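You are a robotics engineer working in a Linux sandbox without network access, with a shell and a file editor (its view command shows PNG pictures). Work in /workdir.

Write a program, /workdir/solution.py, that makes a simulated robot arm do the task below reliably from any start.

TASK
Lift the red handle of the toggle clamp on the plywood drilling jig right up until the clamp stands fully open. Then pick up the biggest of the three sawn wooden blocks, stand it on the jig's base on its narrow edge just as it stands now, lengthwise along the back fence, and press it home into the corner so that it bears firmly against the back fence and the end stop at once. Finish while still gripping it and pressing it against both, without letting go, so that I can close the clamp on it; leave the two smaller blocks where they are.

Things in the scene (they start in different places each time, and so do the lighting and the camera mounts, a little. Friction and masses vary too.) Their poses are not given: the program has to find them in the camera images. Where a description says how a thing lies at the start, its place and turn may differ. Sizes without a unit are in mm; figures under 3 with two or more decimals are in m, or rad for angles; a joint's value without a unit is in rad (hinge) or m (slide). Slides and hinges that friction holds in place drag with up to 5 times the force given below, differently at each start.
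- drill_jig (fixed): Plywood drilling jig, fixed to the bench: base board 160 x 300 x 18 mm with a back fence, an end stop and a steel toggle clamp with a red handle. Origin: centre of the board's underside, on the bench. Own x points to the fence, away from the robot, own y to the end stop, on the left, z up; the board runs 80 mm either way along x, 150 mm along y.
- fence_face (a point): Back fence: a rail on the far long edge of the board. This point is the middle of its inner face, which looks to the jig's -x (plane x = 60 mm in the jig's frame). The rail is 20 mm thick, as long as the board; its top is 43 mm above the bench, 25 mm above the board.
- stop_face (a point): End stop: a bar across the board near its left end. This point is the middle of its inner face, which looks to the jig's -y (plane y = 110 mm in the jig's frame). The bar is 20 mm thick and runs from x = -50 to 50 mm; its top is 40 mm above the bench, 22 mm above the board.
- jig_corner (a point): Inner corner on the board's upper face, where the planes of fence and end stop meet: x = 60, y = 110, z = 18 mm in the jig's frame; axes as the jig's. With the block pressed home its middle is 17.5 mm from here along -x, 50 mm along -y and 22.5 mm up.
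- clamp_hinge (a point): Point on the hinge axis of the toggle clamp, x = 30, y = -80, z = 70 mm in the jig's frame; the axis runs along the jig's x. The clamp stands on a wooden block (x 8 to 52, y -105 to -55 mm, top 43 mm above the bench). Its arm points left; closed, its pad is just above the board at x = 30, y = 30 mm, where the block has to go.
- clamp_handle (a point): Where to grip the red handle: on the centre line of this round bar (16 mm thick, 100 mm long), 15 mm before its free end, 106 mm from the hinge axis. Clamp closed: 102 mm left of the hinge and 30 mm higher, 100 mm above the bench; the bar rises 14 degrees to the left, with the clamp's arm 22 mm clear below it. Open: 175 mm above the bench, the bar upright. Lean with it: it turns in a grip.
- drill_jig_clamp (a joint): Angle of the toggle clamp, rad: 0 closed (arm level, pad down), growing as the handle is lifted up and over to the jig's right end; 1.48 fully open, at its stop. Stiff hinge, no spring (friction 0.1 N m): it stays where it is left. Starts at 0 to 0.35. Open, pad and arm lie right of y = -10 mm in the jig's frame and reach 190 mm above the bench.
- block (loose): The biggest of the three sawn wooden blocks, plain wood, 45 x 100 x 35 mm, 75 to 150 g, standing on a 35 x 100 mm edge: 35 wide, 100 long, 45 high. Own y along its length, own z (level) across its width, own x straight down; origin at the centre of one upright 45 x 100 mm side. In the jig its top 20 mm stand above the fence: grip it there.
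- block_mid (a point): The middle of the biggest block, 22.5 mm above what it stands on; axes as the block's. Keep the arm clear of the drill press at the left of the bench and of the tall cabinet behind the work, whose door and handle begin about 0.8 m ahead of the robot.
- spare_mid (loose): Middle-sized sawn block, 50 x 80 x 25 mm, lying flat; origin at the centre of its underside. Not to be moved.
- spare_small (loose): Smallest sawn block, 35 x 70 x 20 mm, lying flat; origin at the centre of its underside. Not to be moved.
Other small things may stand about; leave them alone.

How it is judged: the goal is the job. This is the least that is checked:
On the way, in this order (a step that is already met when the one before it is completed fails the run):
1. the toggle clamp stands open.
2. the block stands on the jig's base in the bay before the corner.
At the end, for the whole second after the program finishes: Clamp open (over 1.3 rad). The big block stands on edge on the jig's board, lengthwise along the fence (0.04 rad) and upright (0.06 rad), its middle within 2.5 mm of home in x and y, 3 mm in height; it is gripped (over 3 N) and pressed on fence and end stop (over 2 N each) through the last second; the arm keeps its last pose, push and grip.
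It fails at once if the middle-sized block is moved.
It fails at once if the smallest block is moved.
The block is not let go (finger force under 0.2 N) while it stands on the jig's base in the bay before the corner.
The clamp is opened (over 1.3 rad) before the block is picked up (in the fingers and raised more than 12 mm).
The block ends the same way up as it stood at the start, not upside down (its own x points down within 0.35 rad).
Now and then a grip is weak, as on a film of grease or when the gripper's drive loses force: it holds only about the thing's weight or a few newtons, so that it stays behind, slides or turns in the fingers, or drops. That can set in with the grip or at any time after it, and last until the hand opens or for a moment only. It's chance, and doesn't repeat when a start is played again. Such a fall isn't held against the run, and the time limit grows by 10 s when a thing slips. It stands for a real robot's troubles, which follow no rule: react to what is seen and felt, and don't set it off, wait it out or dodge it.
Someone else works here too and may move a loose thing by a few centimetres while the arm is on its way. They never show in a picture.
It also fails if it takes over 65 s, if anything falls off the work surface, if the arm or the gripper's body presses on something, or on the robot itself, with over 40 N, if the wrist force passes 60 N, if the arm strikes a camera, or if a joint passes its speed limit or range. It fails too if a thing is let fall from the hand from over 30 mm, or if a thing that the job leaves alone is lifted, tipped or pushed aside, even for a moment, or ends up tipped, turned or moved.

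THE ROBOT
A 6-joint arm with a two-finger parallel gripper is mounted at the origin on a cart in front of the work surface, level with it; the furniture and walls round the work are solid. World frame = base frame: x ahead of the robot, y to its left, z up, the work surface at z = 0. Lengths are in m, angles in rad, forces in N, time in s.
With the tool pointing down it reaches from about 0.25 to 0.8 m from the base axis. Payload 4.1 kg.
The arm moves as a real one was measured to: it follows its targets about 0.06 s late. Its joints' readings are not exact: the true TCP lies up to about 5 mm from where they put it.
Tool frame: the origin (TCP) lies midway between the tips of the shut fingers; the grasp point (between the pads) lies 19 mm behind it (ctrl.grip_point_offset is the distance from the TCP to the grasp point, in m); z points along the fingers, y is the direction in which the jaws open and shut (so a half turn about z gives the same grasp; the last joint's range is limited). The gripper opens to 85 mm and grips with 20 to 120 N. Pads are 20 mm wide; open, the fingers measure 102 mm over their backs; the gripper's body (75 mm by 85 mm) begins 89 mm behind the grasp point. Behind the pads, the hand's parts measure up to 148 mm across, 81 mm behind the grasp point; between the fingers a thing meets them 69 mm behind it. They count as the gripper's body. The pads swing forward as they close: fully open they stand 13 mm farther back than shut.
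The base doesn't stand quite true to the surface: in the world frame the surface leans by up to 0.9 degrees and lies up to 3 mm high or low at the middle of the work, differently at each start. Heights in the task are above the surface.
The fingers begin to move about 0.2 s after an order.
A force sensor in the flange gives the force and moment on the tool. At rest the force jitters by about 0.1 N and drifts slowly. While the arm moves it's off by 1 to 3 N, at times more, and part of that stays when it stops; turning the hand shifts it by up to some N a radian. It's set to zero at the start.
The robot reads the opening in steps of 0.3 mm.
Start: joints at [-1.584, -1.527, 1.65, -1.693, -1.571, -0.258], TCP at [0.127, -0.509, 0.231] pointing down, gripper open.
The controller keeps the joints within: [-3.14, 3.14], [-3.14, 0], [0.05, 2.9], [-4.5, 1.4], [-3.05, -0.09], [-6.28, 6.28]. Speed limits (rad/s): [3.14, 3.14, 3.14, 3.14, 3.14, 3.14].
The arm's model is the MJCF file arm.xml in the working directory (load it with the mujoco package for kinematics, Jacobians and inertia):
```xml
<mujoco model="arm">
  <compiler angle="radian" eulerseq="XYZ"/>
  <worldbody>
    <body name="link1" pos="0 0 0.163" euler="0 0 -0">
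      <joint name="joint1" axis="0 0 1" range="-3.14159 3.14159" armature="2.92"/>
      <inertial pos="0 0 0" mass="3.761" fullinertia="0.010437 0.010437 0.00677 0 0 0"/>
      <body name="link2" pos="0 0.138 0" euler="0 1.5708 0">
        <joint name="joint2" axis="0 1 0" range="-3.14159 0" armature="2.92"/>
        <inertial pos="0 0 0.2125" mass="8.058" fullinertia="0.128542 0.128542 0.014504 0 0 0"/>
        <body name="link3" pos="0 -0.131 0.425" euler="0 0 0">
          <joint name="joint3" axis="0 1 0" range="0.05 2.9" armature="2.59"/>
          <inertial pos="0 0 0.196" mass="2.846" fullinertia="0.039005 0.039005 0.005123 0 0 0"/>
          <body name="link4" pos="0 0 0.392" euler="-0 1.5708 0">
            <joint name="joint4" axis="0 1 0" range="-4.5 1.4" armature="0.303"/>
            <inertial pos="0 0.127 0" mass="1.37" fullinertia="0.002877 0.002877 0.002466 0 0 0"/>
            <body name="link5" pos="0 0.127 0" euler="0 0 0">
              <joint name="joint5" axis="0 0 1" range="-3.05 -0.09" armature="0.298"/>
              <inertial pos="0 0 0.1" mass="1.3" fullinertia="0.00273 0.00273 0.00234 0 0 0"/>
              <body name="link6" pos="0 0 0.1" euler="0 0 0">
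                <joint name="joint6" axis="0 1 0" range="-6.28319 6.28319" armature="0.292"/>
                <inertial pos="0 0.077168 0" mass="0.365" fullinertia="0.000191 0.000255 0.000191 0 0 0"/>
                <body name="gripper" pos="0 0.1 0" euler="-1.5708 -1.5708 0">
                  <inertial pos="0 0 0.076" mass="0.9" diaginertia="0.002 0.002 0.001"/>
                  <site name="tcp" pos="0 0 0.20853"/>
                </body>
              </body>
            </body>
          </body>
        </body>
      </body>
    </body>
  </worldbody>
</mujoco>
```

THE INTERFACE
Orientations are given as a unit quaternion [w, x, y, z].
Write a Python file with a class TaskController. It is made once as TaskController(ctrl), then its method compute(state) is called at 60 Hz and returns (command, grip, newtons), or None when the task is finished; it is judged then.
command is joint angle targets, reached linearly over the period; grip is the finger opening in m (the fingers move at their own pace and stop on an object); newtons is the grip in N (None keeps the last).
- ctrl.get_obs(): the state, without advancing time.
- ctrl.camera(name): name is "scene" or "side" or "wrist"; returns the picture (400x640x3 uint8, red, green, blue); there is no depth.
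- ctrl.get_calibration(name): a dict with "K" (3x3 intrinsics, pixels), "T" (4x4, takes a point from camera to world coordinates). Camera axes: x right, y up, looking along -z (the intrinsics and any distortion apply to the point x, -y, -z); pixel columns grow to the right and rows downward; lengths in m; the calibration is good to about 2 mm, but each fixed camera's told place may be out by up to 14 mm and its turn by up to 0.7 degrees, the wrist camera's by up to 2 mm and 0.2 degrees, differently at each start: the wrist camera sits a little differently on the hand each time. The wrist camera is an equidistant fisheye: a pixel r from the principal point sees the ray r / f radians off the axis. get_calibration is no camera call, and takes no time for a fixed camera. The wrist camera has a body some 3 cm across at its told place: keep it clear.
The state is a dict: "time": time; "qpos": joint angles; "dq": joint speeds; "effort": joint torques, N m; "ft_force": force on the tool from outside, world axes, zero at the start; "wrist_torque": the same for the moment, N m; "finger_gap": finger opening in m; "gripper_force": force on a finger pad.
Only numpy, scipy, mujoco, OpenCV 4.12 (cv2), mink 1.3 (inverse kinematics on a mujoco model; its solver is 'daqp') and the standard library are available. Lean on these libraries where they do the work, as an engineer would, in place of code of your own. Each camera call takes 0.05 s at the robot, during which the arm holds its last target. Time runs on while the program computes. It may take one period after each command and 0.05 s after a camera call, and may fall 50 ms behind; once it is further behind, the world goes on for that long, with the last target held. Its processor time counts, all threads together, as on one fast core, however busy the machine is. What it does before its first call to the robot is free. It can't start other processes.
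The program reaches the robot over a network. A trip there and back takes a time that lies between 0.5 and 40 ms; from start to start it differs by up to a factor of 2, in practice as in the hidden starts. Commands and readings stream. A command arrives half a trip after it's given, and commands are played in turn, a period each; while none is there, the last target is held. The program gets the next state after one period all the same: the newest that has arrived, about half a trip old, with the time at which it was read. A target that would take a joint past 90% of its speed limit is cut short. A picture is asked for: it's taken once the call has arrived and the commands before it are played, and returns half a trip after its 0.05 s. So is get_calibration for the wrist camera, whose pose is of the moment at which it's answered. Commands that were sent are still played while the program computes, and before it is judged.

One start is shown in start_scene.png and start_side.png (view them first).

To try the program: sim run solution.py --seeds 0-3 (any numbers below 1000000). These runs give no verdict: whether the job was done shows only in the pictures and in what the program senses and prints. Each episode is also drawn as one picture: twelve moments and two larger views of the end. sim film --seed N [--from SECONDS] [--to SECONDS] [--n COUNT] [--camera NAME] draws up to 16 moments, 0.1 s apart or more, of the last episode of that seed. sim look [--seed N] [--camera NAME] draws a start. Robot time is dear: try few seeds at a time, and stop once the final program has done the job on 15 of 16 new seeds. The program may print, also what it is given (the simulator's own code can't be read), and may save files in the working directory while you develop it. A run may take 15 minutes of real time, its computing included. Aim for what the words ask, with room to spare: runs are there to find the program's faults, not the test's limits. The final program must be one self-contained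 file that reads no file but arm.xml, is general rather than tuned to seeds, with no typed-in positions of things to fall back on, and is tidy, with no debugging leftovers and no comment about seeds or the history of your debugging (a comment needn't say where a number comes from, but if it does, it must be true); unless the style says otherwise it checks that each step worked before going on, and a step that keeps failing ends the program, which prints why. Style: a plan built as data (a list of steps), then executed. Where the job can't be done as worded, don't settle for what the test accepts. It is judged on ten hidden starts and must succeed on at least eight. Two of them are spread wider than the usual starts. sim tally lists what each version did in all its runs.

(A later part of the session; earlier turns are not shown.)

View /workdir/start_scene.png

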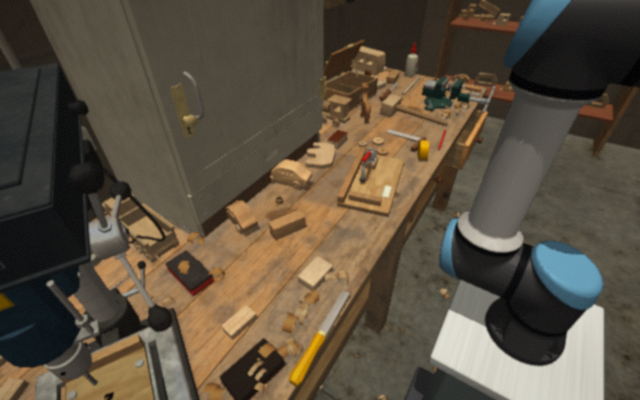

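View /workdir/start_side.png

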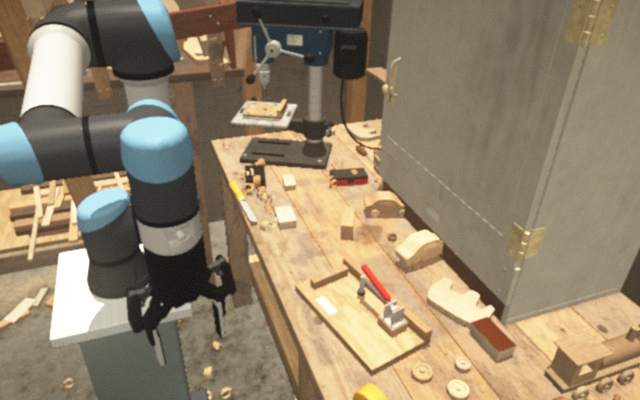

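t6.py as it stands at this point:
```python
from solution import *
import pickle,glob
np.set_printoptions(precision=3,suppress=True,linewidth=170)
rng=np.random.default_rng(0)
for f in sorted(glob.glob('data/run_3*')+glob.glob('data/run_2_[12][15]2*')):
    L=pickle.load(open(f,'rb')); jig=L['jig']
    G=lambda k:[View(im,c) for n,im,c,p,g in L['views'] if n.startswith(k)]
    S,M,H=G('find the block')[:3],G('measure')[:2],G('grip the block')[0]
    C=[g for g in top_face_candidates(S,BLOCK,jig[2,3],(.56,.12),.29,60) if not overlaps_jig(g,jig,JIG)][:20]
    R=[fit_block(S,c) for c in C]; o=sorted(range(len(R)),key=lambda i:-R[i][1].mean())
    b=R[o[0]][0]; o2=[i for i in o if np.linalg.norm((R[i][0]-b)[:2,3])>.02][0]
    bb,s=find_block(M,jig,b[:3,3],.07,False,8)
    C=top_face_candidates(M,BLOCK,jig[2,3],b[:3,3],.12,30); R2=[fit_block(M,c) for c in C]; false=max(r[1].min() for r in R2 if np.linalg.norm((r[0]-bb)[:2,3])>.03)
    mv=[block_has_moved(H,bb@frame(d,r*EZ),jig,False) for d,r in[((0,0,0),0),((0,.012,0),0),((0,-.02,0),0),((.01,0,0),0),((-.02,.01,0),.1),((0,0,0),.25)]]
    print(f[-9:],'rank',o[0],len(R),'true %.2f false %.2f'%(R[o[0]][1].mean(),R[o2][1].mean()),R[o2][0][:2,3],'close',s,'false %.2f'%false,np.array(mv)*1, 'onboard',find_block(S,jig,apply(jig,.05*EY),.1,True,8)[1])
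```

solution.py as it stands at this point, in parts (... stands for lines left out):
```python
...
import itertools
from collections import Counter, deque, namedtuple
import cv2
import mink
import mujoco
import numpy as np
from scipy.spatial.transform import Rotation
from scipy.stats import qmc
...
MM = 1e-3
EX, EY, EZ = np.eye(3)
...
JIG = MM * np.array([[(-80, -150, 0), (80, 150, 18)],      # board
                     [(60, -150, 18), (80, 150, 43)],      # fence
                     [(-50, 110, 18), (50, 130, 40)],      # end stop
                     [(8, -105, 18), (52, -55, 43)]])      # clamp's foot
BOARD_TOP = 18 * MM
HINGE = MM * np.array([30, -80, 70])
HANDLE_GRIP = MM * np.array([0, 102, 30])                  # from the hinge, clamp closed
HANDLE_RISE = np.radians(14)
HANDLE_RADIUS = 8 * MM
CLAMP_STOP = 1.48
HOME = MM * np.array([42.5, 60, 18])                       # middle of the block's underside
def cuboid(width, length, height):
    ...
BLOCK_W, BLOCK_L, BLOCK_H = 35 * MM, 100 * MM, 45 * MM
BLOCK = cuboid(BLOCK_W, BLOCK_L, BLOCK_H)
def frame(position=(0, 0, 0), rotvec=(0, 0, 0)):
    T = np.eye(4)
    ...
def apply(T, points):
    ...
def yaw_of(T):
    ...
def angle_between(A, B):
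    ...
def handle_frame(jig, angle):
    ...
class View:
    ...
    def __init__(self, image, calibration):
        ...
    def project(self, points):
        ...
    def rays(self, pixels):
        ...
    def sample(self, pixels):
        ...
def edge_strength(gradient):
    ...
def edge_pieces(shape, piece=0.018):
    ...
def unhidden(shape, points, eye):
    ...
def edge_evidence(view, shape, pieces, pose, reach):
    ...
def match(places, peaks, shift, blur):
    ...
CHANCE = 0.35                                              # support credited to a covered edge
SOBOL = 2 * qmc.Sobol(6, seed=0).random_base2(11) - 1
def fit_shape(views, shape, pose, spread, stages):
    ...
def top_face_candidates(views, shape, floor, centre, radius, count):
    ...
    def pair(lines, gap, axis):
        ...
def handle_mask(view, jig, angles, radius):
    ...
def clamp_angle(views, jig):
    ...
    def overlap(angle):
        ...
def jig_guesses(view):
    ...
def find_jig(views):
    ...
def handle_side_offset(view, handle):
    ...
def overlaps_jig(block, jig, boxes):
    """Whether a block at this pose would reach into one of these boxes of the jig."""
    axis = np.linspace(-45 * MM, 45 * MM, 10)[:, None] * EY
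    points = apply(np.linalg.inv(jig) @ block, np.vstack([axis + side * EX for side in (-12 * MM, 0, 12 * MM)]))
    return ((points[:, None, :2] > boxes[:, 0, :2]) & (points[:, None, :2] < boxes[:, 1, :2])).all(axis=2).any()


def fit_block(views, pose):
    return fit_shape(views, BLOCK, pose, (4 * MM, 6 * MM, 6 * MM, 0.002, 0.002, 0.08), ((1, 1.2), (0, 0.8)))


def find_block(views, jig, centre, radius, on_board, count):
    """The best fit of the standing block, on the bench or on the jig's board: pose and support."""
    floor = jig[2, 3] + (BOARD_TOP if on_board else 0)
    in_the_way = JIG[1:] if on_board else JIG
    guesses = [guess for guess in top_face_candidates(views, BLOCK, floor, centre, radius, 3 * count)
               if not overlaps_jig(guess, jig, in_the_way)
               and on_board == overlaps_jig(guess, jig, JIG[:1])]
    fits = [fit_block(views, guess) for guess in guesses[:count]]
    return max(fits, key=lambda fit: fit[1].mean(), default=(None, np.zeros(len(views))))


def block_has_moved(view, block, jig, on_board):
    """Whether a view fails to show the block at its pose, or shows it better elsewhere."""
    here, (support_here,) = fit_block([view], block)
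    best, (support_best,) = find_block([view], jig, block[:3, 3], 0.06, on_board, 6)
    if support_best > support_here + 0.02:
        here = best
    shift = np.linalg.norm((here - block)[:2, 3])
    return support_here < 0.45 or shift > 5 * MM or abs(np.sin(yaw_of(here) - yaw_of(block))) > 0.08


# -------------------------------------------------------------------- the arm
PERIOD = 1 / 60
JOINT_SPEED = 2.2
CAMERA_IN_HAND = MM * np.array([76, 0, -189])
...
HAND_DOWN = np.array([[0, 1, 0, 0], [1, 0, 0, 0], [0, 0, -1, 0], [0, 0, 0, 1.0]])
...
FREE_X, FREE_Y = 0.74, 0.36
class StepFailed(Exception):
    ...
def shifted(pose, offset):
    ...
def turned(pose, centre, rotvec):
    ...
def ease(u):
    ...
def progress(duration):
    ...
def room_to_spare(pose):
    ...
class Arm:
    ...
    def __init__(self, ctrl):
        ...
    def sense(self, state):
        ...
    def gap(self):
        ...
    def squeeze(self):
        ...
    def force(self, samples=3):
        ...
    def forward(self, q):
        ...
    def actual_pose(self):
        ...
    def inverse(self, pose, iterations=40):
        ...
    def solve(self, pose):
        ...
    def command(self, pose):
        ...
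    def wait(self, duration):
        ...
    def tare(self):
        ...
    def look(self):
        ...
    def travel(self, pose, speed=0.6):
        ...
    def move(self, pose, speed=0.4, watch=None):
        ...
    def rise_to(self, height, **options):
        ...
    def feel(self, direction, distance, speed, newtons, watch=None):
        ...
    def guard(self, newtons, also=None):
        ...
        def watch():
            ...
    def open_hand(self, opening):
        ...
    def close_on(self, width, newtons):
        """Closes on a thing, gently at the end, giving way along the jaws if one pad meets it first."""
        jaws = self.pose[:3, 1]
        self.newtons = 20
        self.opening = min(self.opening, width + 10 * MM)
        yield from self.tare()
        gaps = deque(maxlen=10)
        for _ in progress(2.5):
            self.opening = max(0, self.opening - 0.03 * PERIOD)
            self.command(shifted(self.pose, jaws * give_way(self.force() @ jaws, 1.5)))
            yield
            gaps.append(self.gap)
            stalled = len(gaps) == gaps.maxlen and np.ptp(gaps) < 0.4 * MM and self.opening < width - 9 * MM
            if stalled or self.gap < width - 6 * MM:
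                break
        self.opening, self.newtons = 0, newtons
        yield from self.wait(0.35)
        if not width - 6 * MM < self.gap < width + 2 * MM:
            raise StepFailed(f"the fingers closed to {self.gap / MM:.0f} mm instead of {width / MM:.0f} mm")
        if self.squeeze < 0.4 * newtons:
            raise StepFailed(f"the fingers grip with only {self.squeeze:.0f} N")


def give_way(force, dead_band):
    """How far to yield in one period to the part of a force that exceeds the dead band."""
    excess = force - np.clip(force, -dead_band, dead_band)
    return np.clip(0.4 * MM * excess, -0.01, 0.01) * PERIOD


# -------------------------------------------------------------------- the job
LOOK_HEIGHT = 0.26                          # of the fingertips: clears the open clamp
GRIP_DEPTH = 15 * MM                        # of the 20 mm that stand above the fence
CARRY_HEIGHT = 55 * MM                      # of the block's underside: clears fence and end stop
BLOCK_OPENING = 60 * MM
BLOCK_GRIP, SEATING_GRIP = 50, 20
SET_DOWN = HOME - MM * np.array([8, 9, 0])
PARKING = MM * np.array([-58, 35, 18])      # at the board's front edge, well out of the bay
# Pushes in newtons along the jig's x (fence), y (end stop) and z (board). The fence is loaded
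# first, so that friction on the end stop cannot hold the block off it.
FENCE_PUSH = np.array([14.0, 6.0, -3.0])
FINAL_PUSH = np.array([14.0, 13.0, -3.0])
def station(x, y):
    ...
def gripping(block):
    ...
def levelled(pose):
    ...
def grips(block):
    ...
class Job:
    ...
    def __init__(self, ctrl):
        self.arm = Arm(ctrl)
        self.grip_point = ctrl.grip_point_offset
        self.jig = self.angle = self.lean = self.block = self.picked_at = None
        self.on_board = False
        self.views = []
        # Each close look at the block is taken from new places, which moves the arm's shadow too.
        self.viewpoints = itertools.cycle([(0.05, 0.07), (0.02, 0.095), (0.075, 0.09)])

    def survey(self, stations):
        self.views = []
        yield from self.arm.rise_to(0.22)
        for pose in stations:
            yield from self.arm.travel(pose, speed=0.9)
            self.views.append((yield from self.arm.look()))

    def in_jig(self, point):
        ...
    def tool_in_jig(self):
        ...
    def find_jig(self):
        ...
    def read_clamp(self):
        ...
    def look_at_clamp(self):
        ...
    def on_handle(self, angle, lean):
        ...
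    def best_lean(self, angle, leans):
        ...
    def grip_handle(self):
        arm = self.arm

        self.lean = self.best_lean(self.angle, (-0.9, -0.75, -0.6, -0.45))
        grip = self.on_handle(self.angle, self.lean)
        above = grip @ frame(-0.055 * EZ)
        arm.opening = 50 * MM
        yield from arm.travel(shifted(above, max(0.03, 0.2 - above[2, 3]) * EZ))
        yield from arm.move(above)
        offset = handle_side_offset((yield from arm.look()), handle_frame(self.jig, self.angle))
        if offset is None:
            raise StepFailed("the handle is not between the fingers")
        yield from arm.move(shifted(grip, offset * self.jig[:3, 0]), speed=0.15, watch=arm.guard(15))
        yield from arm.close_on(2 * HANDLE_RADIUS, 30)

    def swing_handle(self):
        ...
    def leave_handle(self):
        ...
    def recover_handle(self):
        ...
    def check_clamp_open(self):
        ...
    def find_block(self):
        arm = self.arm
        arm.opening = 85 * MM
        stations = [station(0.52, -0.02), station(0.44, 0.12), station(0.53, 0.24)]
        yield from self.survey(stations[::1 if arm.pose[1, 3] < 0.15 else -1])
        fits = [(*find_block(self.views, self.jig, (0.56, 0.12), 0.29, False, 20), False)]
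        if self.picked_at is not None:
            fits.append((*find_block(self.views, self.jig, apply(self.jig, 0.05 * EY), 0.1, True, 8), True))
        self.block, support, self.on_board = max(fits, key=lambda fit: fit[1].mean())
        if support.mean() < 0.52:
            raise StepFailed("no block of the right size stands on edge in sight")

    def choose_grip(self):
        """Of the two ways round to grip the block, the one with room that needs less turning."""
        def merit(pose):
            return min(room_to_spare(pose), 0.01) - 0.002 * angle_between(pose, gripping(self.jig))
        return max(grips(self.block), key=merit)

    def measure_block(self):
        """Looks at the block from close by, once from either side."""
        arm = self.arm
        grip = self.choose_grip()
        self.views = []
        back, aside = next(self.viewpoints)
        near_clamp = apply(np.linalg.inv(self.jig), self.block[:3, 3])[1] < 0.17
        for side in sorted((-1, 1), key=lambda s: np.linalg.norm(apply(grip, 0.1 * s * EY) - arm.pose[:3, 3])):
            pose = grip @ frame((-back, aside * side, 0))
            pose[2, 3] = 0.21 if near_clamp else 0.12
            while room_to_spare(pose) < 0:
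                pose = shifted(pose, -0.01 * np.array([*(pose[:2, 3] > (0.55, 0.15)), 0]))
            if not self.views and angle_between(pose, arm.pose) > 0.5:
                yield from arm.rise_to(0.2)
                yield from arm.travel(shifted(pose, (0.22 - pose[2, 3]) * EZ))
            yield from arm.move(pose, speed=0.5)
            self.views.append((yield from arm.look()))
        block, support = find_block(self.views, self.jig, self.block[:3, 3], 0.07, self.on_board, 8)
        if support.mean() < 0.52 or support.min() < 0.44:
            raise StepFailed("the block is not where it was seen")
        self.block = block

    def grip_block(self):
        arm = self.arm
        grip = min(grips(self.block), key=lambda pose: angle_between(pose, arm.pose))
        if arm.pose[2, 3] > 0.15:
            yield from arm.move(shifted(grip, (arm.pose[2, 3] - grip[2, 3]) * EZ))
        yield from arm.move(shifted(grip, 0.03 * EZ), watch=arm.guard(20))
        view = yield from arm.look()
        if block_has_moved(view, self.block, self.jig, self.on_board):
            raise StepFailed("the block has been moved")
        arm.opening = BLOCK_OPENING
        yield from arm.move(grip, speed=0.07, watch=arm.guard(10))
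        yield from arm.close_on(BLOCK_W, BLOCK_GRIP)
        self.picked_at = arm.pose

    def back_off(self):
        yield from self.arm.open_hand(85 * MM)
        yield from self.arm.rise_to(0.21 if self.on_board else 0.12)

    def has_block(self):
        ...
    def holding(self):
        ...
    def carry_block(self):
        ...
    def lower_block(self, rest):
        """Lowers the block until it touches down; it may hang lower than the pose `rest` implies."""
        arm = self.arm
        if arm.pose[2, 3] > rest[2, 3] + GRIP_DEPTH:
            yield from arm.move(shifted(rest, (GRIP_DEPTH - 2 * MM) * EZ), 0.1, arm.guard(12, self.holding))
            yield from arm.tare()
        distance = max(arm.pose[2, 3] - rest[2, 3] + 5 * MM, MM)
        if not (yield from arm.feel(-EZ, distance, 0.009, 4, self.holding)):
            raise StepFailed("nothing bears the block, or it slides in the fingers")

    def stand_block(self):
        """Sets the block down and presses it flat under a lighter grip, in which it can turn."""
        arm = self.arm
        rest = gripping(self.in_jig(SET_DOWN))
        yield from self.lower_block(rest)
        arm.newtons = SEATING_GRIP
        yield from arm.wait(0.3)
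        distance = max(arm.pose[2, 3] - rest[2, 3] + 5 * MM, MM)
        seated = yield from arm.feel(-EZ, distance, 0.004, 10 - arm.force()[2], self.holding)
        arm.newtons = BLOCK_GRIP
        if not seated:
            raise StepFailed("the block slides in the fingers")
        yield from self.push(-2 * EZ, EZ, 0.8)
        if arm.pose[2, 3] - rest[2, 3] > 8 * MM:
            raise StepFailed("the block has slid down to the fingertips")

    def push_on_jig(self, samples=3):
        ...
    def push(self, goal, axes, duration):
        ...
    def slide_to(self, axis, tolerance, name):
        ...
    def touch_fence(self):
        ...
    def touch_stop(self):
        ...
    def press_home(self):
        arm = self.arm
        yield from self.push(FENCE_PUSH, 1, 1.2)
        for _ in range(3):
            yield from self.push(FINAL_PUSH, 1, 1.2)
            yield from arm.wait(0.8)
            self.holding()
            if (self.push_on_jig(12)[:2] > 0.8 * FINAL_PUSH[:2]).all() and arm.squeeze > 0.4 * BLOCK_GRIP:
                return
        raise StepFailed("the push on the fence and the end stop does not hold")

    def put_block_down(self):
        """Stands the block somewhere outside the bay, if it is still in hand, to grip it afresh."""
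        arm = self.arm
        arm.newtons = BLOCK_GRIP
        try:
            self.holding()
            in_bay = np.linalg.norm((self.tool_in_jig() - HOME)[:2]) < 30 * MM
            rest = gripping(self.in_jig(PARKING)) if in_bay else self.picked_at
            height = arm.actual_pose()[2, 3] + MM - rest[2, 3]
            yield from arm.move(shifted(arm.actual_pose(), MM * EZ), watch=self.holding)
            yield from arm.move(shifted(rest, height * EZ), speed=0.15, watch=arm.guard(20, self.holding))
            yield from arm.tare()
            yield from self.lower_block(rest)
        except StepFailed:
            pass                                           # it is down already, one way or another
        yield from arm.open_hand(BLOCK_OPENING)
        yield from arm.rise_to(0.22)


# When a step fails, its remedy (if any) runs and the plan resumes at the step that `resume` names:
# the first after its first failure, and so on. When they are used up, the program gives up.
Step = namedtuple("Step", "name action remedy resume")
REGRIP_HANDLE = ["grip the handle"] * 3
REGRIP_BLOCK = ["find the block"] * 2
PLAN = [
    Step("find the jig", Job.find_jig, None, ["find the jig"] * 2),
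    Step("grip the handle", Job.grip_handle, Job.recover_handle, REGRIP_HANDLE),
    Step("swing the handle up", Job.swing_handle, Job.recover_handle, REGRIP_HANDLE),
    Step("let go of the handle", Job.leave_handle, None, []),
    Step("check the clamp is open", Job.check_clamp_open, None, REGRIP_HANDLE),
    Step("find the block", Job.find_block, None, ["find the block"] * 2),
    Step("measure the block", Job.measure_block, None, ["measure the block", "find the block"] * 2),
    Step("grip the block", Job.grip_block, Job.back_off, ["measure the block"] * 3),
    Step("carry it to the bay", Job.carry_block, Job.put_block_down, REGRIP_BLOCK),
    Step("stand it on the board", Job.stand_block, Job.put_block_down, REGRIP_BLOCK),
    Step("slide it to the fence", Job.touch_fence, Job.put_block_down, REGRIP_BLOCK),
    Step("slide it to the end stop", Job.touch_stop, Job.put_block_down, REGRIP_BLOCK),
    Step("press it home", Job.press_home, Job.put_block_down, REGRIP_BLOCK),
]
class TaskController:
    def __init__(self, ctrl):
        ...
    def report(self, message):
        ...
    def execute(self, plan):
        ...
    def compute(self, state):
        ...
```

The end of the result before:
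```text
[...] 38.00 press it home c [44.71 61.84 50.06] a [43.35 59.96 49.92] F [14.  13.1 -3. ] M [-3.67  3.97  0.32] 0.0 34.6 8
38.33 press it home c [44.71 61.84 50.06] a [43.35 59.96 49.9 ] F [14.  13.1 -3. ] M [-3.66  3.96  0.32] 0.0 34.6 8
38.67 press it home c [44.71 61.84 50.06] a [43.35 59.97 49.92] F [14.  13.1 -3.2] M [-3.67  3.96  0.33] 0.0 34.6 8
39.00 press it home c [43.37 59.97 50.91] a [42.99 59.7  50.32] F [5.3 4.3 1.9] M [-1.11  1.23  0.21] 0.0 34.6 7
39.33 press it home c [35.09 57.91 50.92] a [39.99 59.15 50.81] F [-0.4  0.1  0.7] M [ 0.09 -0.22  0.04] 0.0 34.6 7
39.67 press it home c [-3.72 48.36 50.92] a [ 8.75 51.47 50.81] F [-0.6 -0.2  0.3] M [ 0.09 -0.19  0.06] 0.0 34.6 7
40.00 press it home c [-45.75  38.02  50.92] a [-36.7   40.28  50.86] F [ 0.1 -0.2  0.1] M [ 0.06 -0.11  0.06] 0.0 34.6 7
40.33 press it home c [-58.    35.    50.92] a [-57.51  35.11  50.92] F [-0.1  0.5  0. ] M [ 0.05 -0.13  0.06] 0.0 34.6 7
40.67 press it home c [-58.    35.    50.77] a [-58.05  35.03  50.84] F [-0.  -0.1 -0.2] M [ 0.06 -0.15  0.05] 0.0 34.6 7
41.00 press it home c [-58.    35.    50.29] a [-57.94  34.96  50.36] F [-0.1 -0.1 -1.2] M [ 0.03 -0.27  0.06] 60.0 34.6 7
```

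```bash
cd /workdir; python - <<'E'
s=open('solution.py').read()
def rep(a,b):
    global s
    assert s.count(a)==1,(s.count(a),a); s=s.replace(a,b)
def between(a,b,new):
    global s
    i=s.index(a); j=s.index(b,i); s=s[:i]+new+s[j:]
between("def fit_block","def block_has_moved",'''def fit_block(views, pose):
    spread = (4 * MM, 12 * MM, 6 * MM, 0.002, 0.002, 0.08)
    return fit_shape(views, BLOCK, pose, spread, ((1, 1.4), (0.4, 1.0), (0, 0.8)))


def on_board(block, jig):
    return overlaps_jig(block, jig, JIG[:1])


def find_block(views, jig, centre, radius, count, may_be_on_board):
    """The best fit of the standing block near a place: its pose and each view's support."""
    guesses = [guess for guess in top_face_candidates(views, BLOCK, jig[2, 3], centre, radius, 3 * count)
               if not on_board(guess, jig)][:count]
    if may_be_on_board:
        guesses += [guess for guess in
                    top_face_candidates(views, BLOCK, jig[2, 3] + BOARD_TOP, centre, radius, 3 * count)
                    if on_board(guess, jig) and not overlaps_jig(guess, jig, JIG[1:])][:count]
    fits = [fit_block(views, guess) for guess in guesses]
    return max(fits, key=lambda fit: fit[1].mean(), default=(None, np.zeros(len(views))))


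''')
rep("def block_has_moved(view, block, jig, on_board):","def block_has_moved(view, block, jig):")
rep("find_block([view], jig, block[:3, 3], 0.06, on_board, 6)","find_block([view], jig, block[:3, 3], 0.06, 6, on_board(block, jig))")
between("        fits = [(*find_block(self.views","        if support.mean() < 0.52:\n            raise StepFailed(\"no block","""        self.block, support = find_block(self.views, self.jig, *WORK_AREA, 20, self.picked_at is not None)
""")
rep("find_block(self.views, self.jig, self.block[:3, 3], 0.07, self.on_board, 8)","find_block(self.views, self.jig, self.block[:3, 3], 0.08, 8, near_jig)")
rep("        near_clamp = apply(np.linalg.inv(self.jig), self.block[:3, 3])[1] < 0.17\n","        near_jig = self.block_near_jig()\n")
rep("0.21 if near_clamp else 0.12","ABOVE_CLAMP if near_jig else 0.12")
rep("0.21 if self.on_board else 0.12","ABOVE_CLAMP if self.block_near_jig() else 0.12")
rep("block_has_moved(view, self.block, self.jig, self.on_board)","block_has_moved(view, self.block, self.jig)")
rep("        self.on_board = False\n","")
rep("    def choose_grip(self):","""    def block_near_jig(self):
        return apply(np.linalg.inv(self.jig), self.block[:3, 3])[1] < 0.18

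    def choose_grip(self):""")
rep("LOOK_HEIGHT = 0.26                          # of the fingertips: clears the open clamp\n","""WORK_AREA = (0.56, 0.11), 0.3               # centre and radius of the bench searched for the block
LOOK_HEIGHT, ABOVE_CLAMP = 0.26, 0.215      # of the fingertips
""")
s=s.replace("rise_to(0.22)","rise_to(ABOVE_CLAMP)").replace("arm.rise_to(0.2)\n","arm.rise_to(ABOVE_CLAMP)\n").replace("(0.22 - pose[2, 3])","(ABOVE_CLAMP - pose[2, 3])")
rep("BLOCK_GRIP, SEATING_GRIP = 50, 20","HANDLE_GRIP_FORCE, CARRYING_FORCE, PRESSING_FORCE = 30, 32, 50")
rep("close_on(2 * HANDLE_RADIUS, 30)","close_on(2 * HANDLE_RADIUS, HANDLE_GRIP_FORCE)")
rep("close_on(BLOCK_W, BLOCK_GRIP)","close_on(BLOCK_W, CARRYING_FORCE)")
rep("if self.squeeze < 0.4 * newtons:","if self.squeeze < 0.75 * newtons:")
between('        """Sets the block down and presses it flat','        if not seated:','''        """Sets the block down and presses it flat while it can still turn in the grip, then tightens."""
        arm = self.arm
        rest = gripping(self.in_jig(SET_DOWN))
        yield from self.lower_block(rest)
        yield from arm.wait(0.15)
        distance = max(arm.pose[2, 3] - rest[2, 3] + 3.5 * MM, MM)
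        seated = yield from arm.feel(-EZ, distance, 0.004, 13 - arm.force()[2], self.holding)
''')
rep('''        yield from self.push(-2 * EZ, EZ, 0.8)
''','''        arm.newtons = PRESSING_FORCE
        yield from self.push(-2 * EZ, EZ, 1.1)
''')
rep("rest[2, 3] + 5 * MM, MM)\n        if not (yield","rest[2, 3] + 3.5 * MM, MM)\n        if not (yield")
rep("arm.squeeze > 0.4 * BLOCK_GRIP","arm.squeeze > 15")
rep("for _ in range(3):\n            yield from self.push(FINAL","for _ in range(2):\n            yield from self.push(FINAL")
rep("        arm.newtons = BLOCK_GRIP\n        try:","        try:")
rep("""        yield from arm.open_hand(BLOCK_OPENING)
        yield from arm.rise_to(ABOVE_CLAMP)
""","""        self.block = arm.actual_pose() @ HAND_DOWN
        yield from arm.open_hand(BLOCK_OPENING)
        yield from self.back_off()
""")
rep('REGRIP_BLOCK = ["find the block"] * 2','REGRIP_BLOCK = ["measure the block"] * 2')
rep("""        yield from self.arm.open_hand(85 * MM)
        yield from self.arm.rise_to(""","""        yield from self.arm.open_hand(max(self.arm.opening, BLOCK_OPENING))
        yield from self.arm.rise_to(""")
rep("""        yield from arm.open_hand(BLOCK_OPENING)
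        yield from self.back_off()""","        yield from self.back_off()")
rep("""        grip = self.choose_grip()
""","""        arm.opening = 85 * MM
        grip = self.choose_grip()
""")
open('solution.py','w').write(s)
t=open('t6.py').read().replace(".07,False,8",".07,8,False").replace("jig,False) for","jig) for").replace(", 'onboard',find_block(S,jig,apply(jig,.05*EY),.1,True,8)[1]","").replace("glob.glob('data/run_3*')","glob.glob('data/run_3*')+glob.glob('data/run_5_205*')")
open('t6.py','w').write(t)
E
OMP_NUM_THREADS=1 python t6.py; sed -n '/^# ---.*the job/,$p' solution.py
```

```text
2_112.pkl rank 0 20 true 0.65 false 0.55 [0.537 0.148] close [0.744 0.649] false 0.51 [0 1 1 1 1 1]
2_252.pkl rank 0 20 true 0.79 false 0.47 [0.404 0.294] close [0.718 0.693] false 0.52 [0 1 1 1 1 1]
3_179.pkl rank 0 20 true 0.73 false 0.52 [ 0.69  -0.111] close [0.747 0.701] false 0.37 [0 1 1 1 1 1]
3_205.pkl rank 4 20 true 0.67 false 0.47 [0.405 0.299] close [0.692 0.712] false 0.36 [0 1 1 1 1 1]
3_216.pkl rank 0 20 true 0.74 false 0.53 [ 0.693 -0.112] close [0.697 0.73 ] false 0.45 [0 1 1 1 1 1]
3_243.pkl rank 0 20 true 0.69 false 0.49 [0.416 0.291] close [0.535 0.618] false 0.48 [0 1 1 1 1 1]
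3_245.pkl rank 0 20 true 0.67 false 0.49 [ 0.691 -0.111] close [0.673 0.702] false 0.40 [0 1 1 1 1 1]
3_274.pkl rank 0 20 true 0.63 false 0.51 [ 0.693 -0.117] close [0.623 0.666] false 0.40 [0 1 1 1 1 1]
5_205.pkl rank 4 20 true 0.67 false 0.48 [0.423 0.277] close [0.67  0.717] false 0.38 [0 1 1 1 1 1]
# -------------------------------------------------------------------- the job
WORK_AREA = (0.56, 0.11), 0.3               # centre and radius of the bench searched for the block
LOOK_HEIGHT, ABOVE_CLAMP = 0.26, 0.215      # of the fingertips
GRIP_DEPTH = 15 * MM                        # of the 20 mm that stand above the fence
CARRY_HEIGHT = 55 * MM                      # of the block's underside: clears fence and end stop
BLOCK_OPENING = 60 * MM
HANDLE_GRIP_FORCE, CARRYING_FORCE, PRESSING_FORCE = 30, 32, 50
SET_DOWN = HOME - MM * np.array([8, 9, 0])
PARKING = MM * np.array([-58, 35, 18])      # at the board's front edge, well out of the bay
# Pushes in newtons along the jig's x (fence), y (end stop) and z (board). The fence is loaded
# first, so that friction on the end stop cannot hold the block off it.
FENCE_PUSH = np.array([14.0, 6.0, -3.0])
FINAL_PUSH = np.array([14.0, 13.0, -3.0])


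def station(x, y):
    """A pose from which the wrist camera overlooks a stretch of the bench."""
    return frame((x, y, LOOK_HEIGHT), -np.pi / 2 * EZ) @ HAND_DOWN


def gripping(block):
    """The tool pose that holds a block by its top."""
    return block @ frame((BLOCK_H - GRIP_DEPTH) * EZ) @ HAND_DOWN


def levelled(pose):
    return frame(pose[:3, 3], yaw_of(pose) * EZ)


def grips(block):
    """The two ways round to grip a standing block."""
    return [gripping(levelled(block) @ frame(rotvec=turn * EZ)) for turn in (0, np.pi)]


class Job:
    """The steps of the plan, and what they find out."""

    def __init__(self, ctrl):
        self.arm = Arm(ctrl)
        self.grip_point = ctrl.grip_point_offset
        self.jig = self.angle = self.lean = self.block = self.picked_at = None
        self.views = []
        # Each close look at the block is taken from new places, which moves the arm's shadow too.
        self.viewpoints = itertools.cycle([(0.05, 0.07), (0.02, 0.095), (0.075, 0.09)])

    def survey(self, stations):
        self.views = []
        yield from self.arm.rise_to(ABOVE_CLAMP)
        for pose in stations:
            yield from self.arm.travel(pose, speed=0.9)
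            self.views.append((yield from self.arm.look()))

    def in_jig(self, point):
        return levelled(self.jig) @ frame(point)

    def tool_in_jig(self):
        return apply(np.linalg.inv(levelled(self.jig)), self.arm.actual_pose()[:3, 3])

    # The clamp.

    def find_jig(self):
        yield from self.survey([station(0.49, -0.3), station(0.47, -0.08)][::1 if not self.views else -1])
        fit = find_jig(self.views)
        if fit is None or fit[1].mean() < 0.48:
            raise StepFailed("the jig is not in sight")
        self.jig = fit[0]
        self.read_clamp()

    def read_clamp(self):
        self.angle, overlap = clamp_angle(self.views, self.jig)
        if overlap < 0.4:
            raise StepFailed("the red handle is not where the jig has it")

    def look_at_clamp(self):
        x, y = apply(self.jig, HINGE)[:2]
        yield from self.survey([station(x - 0.16, y - 0.02), station(x - 0.15, y + 0.11)])
        self.read_clamp()

    def on_handle(self, angle, lean):
        """The tool pose that grips the handle, leaning along the bar."""
        return handle_frame(self.jig, angle) @ frame(rotvec=(lean - HANDLE_RISE) * EX) @ HAND_DOWN \
            @ frame(self.grip_point * EZ)

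    def best_lean(self, angle, leans):
        """The first of the leans that leaves the arm reach and room at this clamp angle."""
        for lean in leans:
            pose = self.on_handle(angle, lean)
            q = self.arm.inverse(pose)
            if q is not None and q[2] > 0.6 and room_to_spare(pose) > 0.005:
                break
        return lean

    def grip_handle(self):
        arm = self.arm

        self.lean = self.best_lean(self.angle, (-0.9, -0.75, -0.6, -0.45))
        grip = self.on_handle(self.angle, self.lean)
        above = grip @ frame(-0.055 * EZ)
        arm.opening = 50 * MM
        yield from arm.travel(shifted(above, max(0.03, 0.2 - above[2, 3]) * EZ))
        yield from arm.move(above)
        offset = handle_side_offset((yield from arm.look()), handle_frame(self.jig, self.angle))
        if offset is None:
            raise StepFailed("the handle is not between the fingers")
        yield from arm.move(shifted(grip, offset * self.jig[:3, 0]), speed=0.15, watch=arm.guard(15))
        yield from arm.close_on(2 * HANDLE_RADIUS, HANDLE_GRIP_FORCE)

    def swing_handle(self):
        """Turns the hand with the handle about the hinge until the clamp's stop is felt."""
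        arm = self.arm
        axis, hinge = self.jig[:3, 0], apply(self.jig, HINGE)
        angle, speed = self.angle, 0
        drag = deque(maxlen=20)
        # Where the arm could not follow the handle all the way, the bar turns a little in the grip.
        last_lean = self.best_lean(CLAMP_STOP + 0.05, np.arange(self.lean, -1.45, -0.1))
        unlean = (last_lean - self.lean) / max(CLAMP_STOP - angle, 0.5)
        while angle < CLAMP_STOP + 0.15:
            speed = min(speed + 2.5 * PERIOD, np.clip(4 * (CLAMP_STOP - 0.04 - angle), 0.12, 0.8))
            angle += speed * PERIOD
            pads = apply(arm.pose, -self.grip_point * EZ)
            radial = np.cross(axis, np.cross(pads - hinge, axis))
            radial /= np.linalg.norm(radial)
            force = arm.force()
            offset = sum(way * give_way(force @ way, 5) for way in (axis, radial))
            hinge = hinge + offset
            pose = turned(arm.pose, pads, unlean * speed * PERIOD * axis)
            arm.command(turned(shifted(pose, offset), hinge, speed * PERIOD * axis))
            yield
            drag.append(force @ np.cross(radial, axis))
            if arm.gap < HANDLE_RADIUS:
                raise StepFailed("the handle slipped out of the fingers")
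            near_stop = angle > max(CLAMP_STOP - 0.15, self.angle + 0.1)
            if drag[-1] > 22 or (near_stop and drag[-1] - min(drag) > 6):
                break
        yield from arm.move(turned(arm.pose, hinge, -0.012 * axis))

    def leave_handle(self):
        arm = self.arm
        yield from arm.open_hand(50 * MM)
        upright = levelled(self.jig) @ HAND_DOWN
        upright[:3, 3] = *arm.pose[:2, 3], LOOK_HEIGHT - 0.02
        yield from arm.move(upright)

    def recover_handle(self):
        yield from self.leave_handle()
        yield from self.look_at_clamp()

    def check_clamp_open(self):
        yield from self.look_at_clamp()
        if self.angle < CLAMP_STOP - 0.09:
            raise StepFailed(f"the clamp stands at only {self.angle:.2f} rad")

    # The block.

    def find_block(self):
        arm = self.arm
        arm.opening = 85 * MM
        stations = [station(0.52, -0.02), station(0.44, 0.12), station(0.53, 0.24)]
        yield from self.survey(stations[::1 if arm.pose[1, 3] < 0.15 else -1])
        self.block, support = find_block(self.views, self.jig, *WORK_AREA, 20, self.picked_at is not None)
        if support.mean() < 0.52:
            raise StepFailed("no block of the right size stands on edge in sight")

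    def block_near_jig(self):
        return apply(np.linalg.inv(self.jig), self.block[:3, 3])[1] < 0.18

    def choose_grip(self):
        """Of the two ways round to grip the block, the one with room that needs less turning."""
        def merit(pose):
            return min(room_to_spare(pose), 0.01) - 0.002 * angle_between(pose, gripping(self.jig))
        return max(grips(self.block), key=merit)

    def measure_block(self):
        """Looks at the block from close by, once from either side."""
        arm = self.arm
        arm.opening = 85 * MM
        grip = self.choose_grip()
        self.views = []
        back, aside = next(self.viewpoints)
        near_jig = self.block_near_jig()
        for side in sorted((-1, 1), key=lambda s: np.linalg.norm(apply(grip, 0.1 * s * EY) - arm.pose[:3, 3])):
            pose = grip @ frame((-back, aside * side, 0))
            pose[2, 3] = ABOVE_CLAMP if near_jig else 0.12
            while room_to_spare(pose) < 0:
                pose = shifted(pose, -0.01 * np.array([*(pose[:2, 3] > (0.55, 0.15)), 0]))
            if not self.views and angle_between(pose, arm.pose) > 0.5:
                yield from arm.rise_to(ABOVE_CLAMP)
                yield from arm.travel(shifted(pose, (ABOVE_CLAMP - pose[2, 3]) * EZ))
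            yield from arm.move(pose, speed=0.5)
            self.views.append((yield from arm.look()))
        block, support = find_block(self.views, self.jig, self.block[:3, 3], 0.08, 8, near_jig)
        if support.mean() < 0.52 or support.min() < 0.44:
            raise StepFailed("the block is not where it was seen")
        self.block = block

    def grip_block(self):
        arm = self.arm
        grip = min(grips(self.block), key=lambda pose: angle_between(pose, arm.pose))
        if arm.pose[2, 3] > 0.15:
            yield from arm.move(shifted(grip, (arm.pose[2, 3] - grip[2, 3]) * EZ))
        yield from arm.move(shifted(grip, 0.03 * EZ), watch=arm.guard(20))
        view = yield from arm.look()
        if block_has_moved(view, self.block, self.jig):
            raise StepFailed("the block has been moved")
        arm.opening = BLOCK_OPENING
        yield from arm.move(grip, speed=0.07, watch=arm.guard(10))
        yield from arm.close_on(BLOCK_W, CARRYING_FORCE)
        self.picked_at = arm.pose

    def back_off(self):
        yield from self.arm.open_hand(max(self.arm.opening, BLOCK_OPENING))
        yield from self.arm.rise_to(ABOVE_CLAMP if self.block_near_jig() else 0.12)

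    def has_block(self):
        return self.arm.gap > BLOCK_W - 7 * MM

    def holding(self):
        if not self.has_block():
            raise StepFailed("the block slipped out of the fingers")

    def carry_block(self):
        arm = self.arm
        above = gripping(self.in_jig(SET_DOWN + (CARRY_HEIGHT - BOARD_TOP) * EZ))
        yield from arm.rise_to(above[2, 3], speed=0.15, watch=self.holding)
        yield from arm.tare()
        self.holding()
        too_far = arm.pose[0, 3] - (FREE_X - 0.1)          # things stand along the cabinet
        if too_far > 5 * MM:
            yield from arm.move(shifted(arm.pose, -too_far * EX), 0.2, arm.guard(12, self.holding))
        yield from arm.move(above, 0.3, arm.guard(15, self.holding))

    def lower_block(self, rest):
        """Lowers the block until it touches down; it may hang lower than the pose `rest` implies."""
        arm = self.arm
        if arm.pose[2, 3] > rest[2, 3] + GRIP_DEPTH:
            yield from arm.move(shifted(rest, (GRIP_DEPTH - 2 * MM) * EZ), 0.1, arm.guard(12, self.holding))
            yield from arm.tare()
        distance = max(arm.pose[2, 3] - rest[2, 3] + 3.5 * MM, MM)
        if not (yield from arm.feel(-EZ, distance, 0.009, 4, self.holding)):
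            raise StepFailed("nothing bears the block, or it slides in the fingers")

    def stand_block(self):
        """Sets the block down and presses it flat while it can still turn in the grip, then tightens."""
        arm = self.arm
        rest = gripping(self.in_jig(SET_DOWN))
        yield from self.lower_block(rest)
        yield from arm.wait(0.15)
        distance = max(arm.pose[2, 3] - rest[2, 3] + 3.5 * MM, MM)
        seated = yield from arm.feel(-EZ, distance, 0.004, 13 - arm.force()[2], self.holding)
        if not seated:
            raise StepFailed("the block slides in the fingers")
        arm.newtons = PRESSING_FORCE
        yield from self.push(-2 * EZ, EZ, 1.1)
        if arm.pose[2, 3] - rest[2, 3] > 8 * MM:
            raise StepFailed("the block has slid down to the fingertips")

    def push_on_jig(self, samples=3):
        return -self.arm.force(samples) @ levelled(self.jig)[:3, :3]

    def push(self, goal, axes, duration):
        """Brings the push along the chosen axes of the jig towards `goal`."""
        arm, start = self.arm, self.arm.pose
        gains = MM * np.array([0.3, 0.3, 0.12]) * axes
        for _ in progress(duration):
            velocity = np.clip(gains * (goal - self.push_on_jig()), -3 * MM, 3 * MM)
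            arm.command(shifted(arm.pose, levelled(self.jig)[:3, :3] @ velocity * PERIOD))
            yield
            self.holding()
            if np.abs(arm.pose - start)[:3, 3].max() > 4 * MM:
                raise StepFailed("the block gives way in the fingers")

    def slide_to(self, axis, tolerance, name):
        """Slides the block along an axis of the jig until it meets the named face."""
        if not (yield from self.arm.feel(levelled(self.jig)[:3, axis], 17 * MM, 0.007, 6, self.holding)):
            raise StepFailed(f"the {name} was not felt, or the block slides in the fingers")
        if abs(self.tool_in_jig()[axis] - HOME[axis]) > tolerance:
            raise StepFailed(f"something stopped the hand away from where the {name} should")

    def touch_fence(self):
        yield from self.slide_to(0, 5.5 * MM, "fence")
        yield from self.push(np.array([3.0, 0.0, -2.0]), EX + EZ, 0.5)

    def touch_stop(self):
        yield from self.slide_to(1, 8 * MM, "end stop")

    def press_home(self):
        arm = self.arm
        yield from self.push(FENCE_PUSH, 1, 1.2)
        for _ in range(2):
            yield from self.push(FINAL_PUSH, 1, 1.2)
            yield from arm.wait(0.8)
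            self.holding()
            if (self.push_on_jig(12)[:2] > 0.8 * FINAL_PUSH[:2]).all() and arm.squeeze > 15:
                return
        raise StepFailed("the push on the fence and the end stop does not hold")

    def put_block_down(self):
        """Stands the block somewhere outside the bay, if it is still in hand, to grip it afresh."""
        arm = self.arm
        try:
            self.holding()
            in_bay = np.linalg.norm((self.tool_in_jig() - HOME)[:2]) < 30 * MM
            rest = gripping(self.in_jig(PARKING)) if in_bay else self.picked_at
            height = arm.actual_pose()[2, 3] + MM - rest[2, 3]
            yield from arm.move(shifted(arm.actual_pose(), MM * EZ), watch=self.holding)
            yield from arm.move(shifted(rest, height * EZ), speed=0.15, watch=arm.guard(20, self.holding))
            yield from arm.tare()
            yield from self.lower_block(rest)
        except StepFailed:
            pass                                           # it is down already, one way or another
        self.block = arm.actual_pose() @ HAND_DOWN
        yield from self.back_off()


# When a step fails, its remedy (if any) runs and the plan resumes at the step that `resume` names:
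# the first after its first failure, and so on. When they are used up, the program gives up.
Step = namedtuple("Step", "name action remedy resume")
REGRIP_HANDLE = ["grip the handle"] * 3
REGRIP_BLOCK = ["measure the block"] * 2
PLAN = [
    Step("find the jig", Job.find_jig, None, ["find the jig"] * 2),
    Step("grip the handle", Job.grip_handle, Job.recover_handle, REGRIP_HANDLE),
    Step("swing the handle up", Job.swing_handle, Job.recover_handle, REGRIP_HANDLE),
    Step("let go of the handle", Job.leave_handle, None, []),
    Step("check the clamp is open", Job.check_clamp_open, None, REGRIP_HANDLE),
    Step("find the block", Job.find_block, None, ["find the block"] * 2),
    Step("measure the block", Job.measure_block, None, ["measure the block", "find the block"] * 2),
    Step("grip the block", Job.grip_block, Job.back_off, ["measure the block"] * 3),
    Step("carry it to the bay", Job.carry_block, Job.put_block_down, REGRIP_BLOCK),
    Step("stand it on the board", Job.stand_block, Job.put_block_down, REGRIP_BLOCK),
    Step("slide it to the fence", Job.touch_fence, Job.put_block_down, REGRIP_BLOCK),
    Step("slide it to the end stop", Job.touch_stop, Job.put_block_down, REGRIP_BLOCK),
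    Step("press it home", Job.press_home, Job.put_block_down, REGRIP_BLOCK),
]


class TaskController:
    def __init__(self, ctrl):
        self.job = Job(ctrl)
        self.running = self.execute(PLAN)

    def report(self, message):
        print(f"{self.job.arm.state['time']:5.1f} s  {message}")

    def execute(self, plan):
        names = [step.name for step in plan]
        failures = Counter()
        index = 0
        while index < len(plan):
            step = plan[index]
            try:
                yield from step.action(self.job)
                index += 1
            except StepFailed as failure:
                self.report(f"could not {step.name}: {failure}")
                if failures[step.name] == len(step.resume):
                    self.report(f"giving up: every try to {step.name} has failed")
                    return
                try:
                    if step.remedy:
                        yield from step.remedy(self.job)
                except StepFailed as failure:
                    self.report(f"giving up, the remedy failed too: {failure}")
                    return
                index = names.index(step.resume[failures[step.name]])
                failures[step.name] += 1
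        self.report("done: the clamp is open and the block is held against the fence and the end stop")

    def compute(self, state):
        arm = self.job.arm
        arm.sense(state)
        try:
            next(self.running)
        except StopIteration:
            return None
        return arm.q, arm.opening, arm.newtons
```

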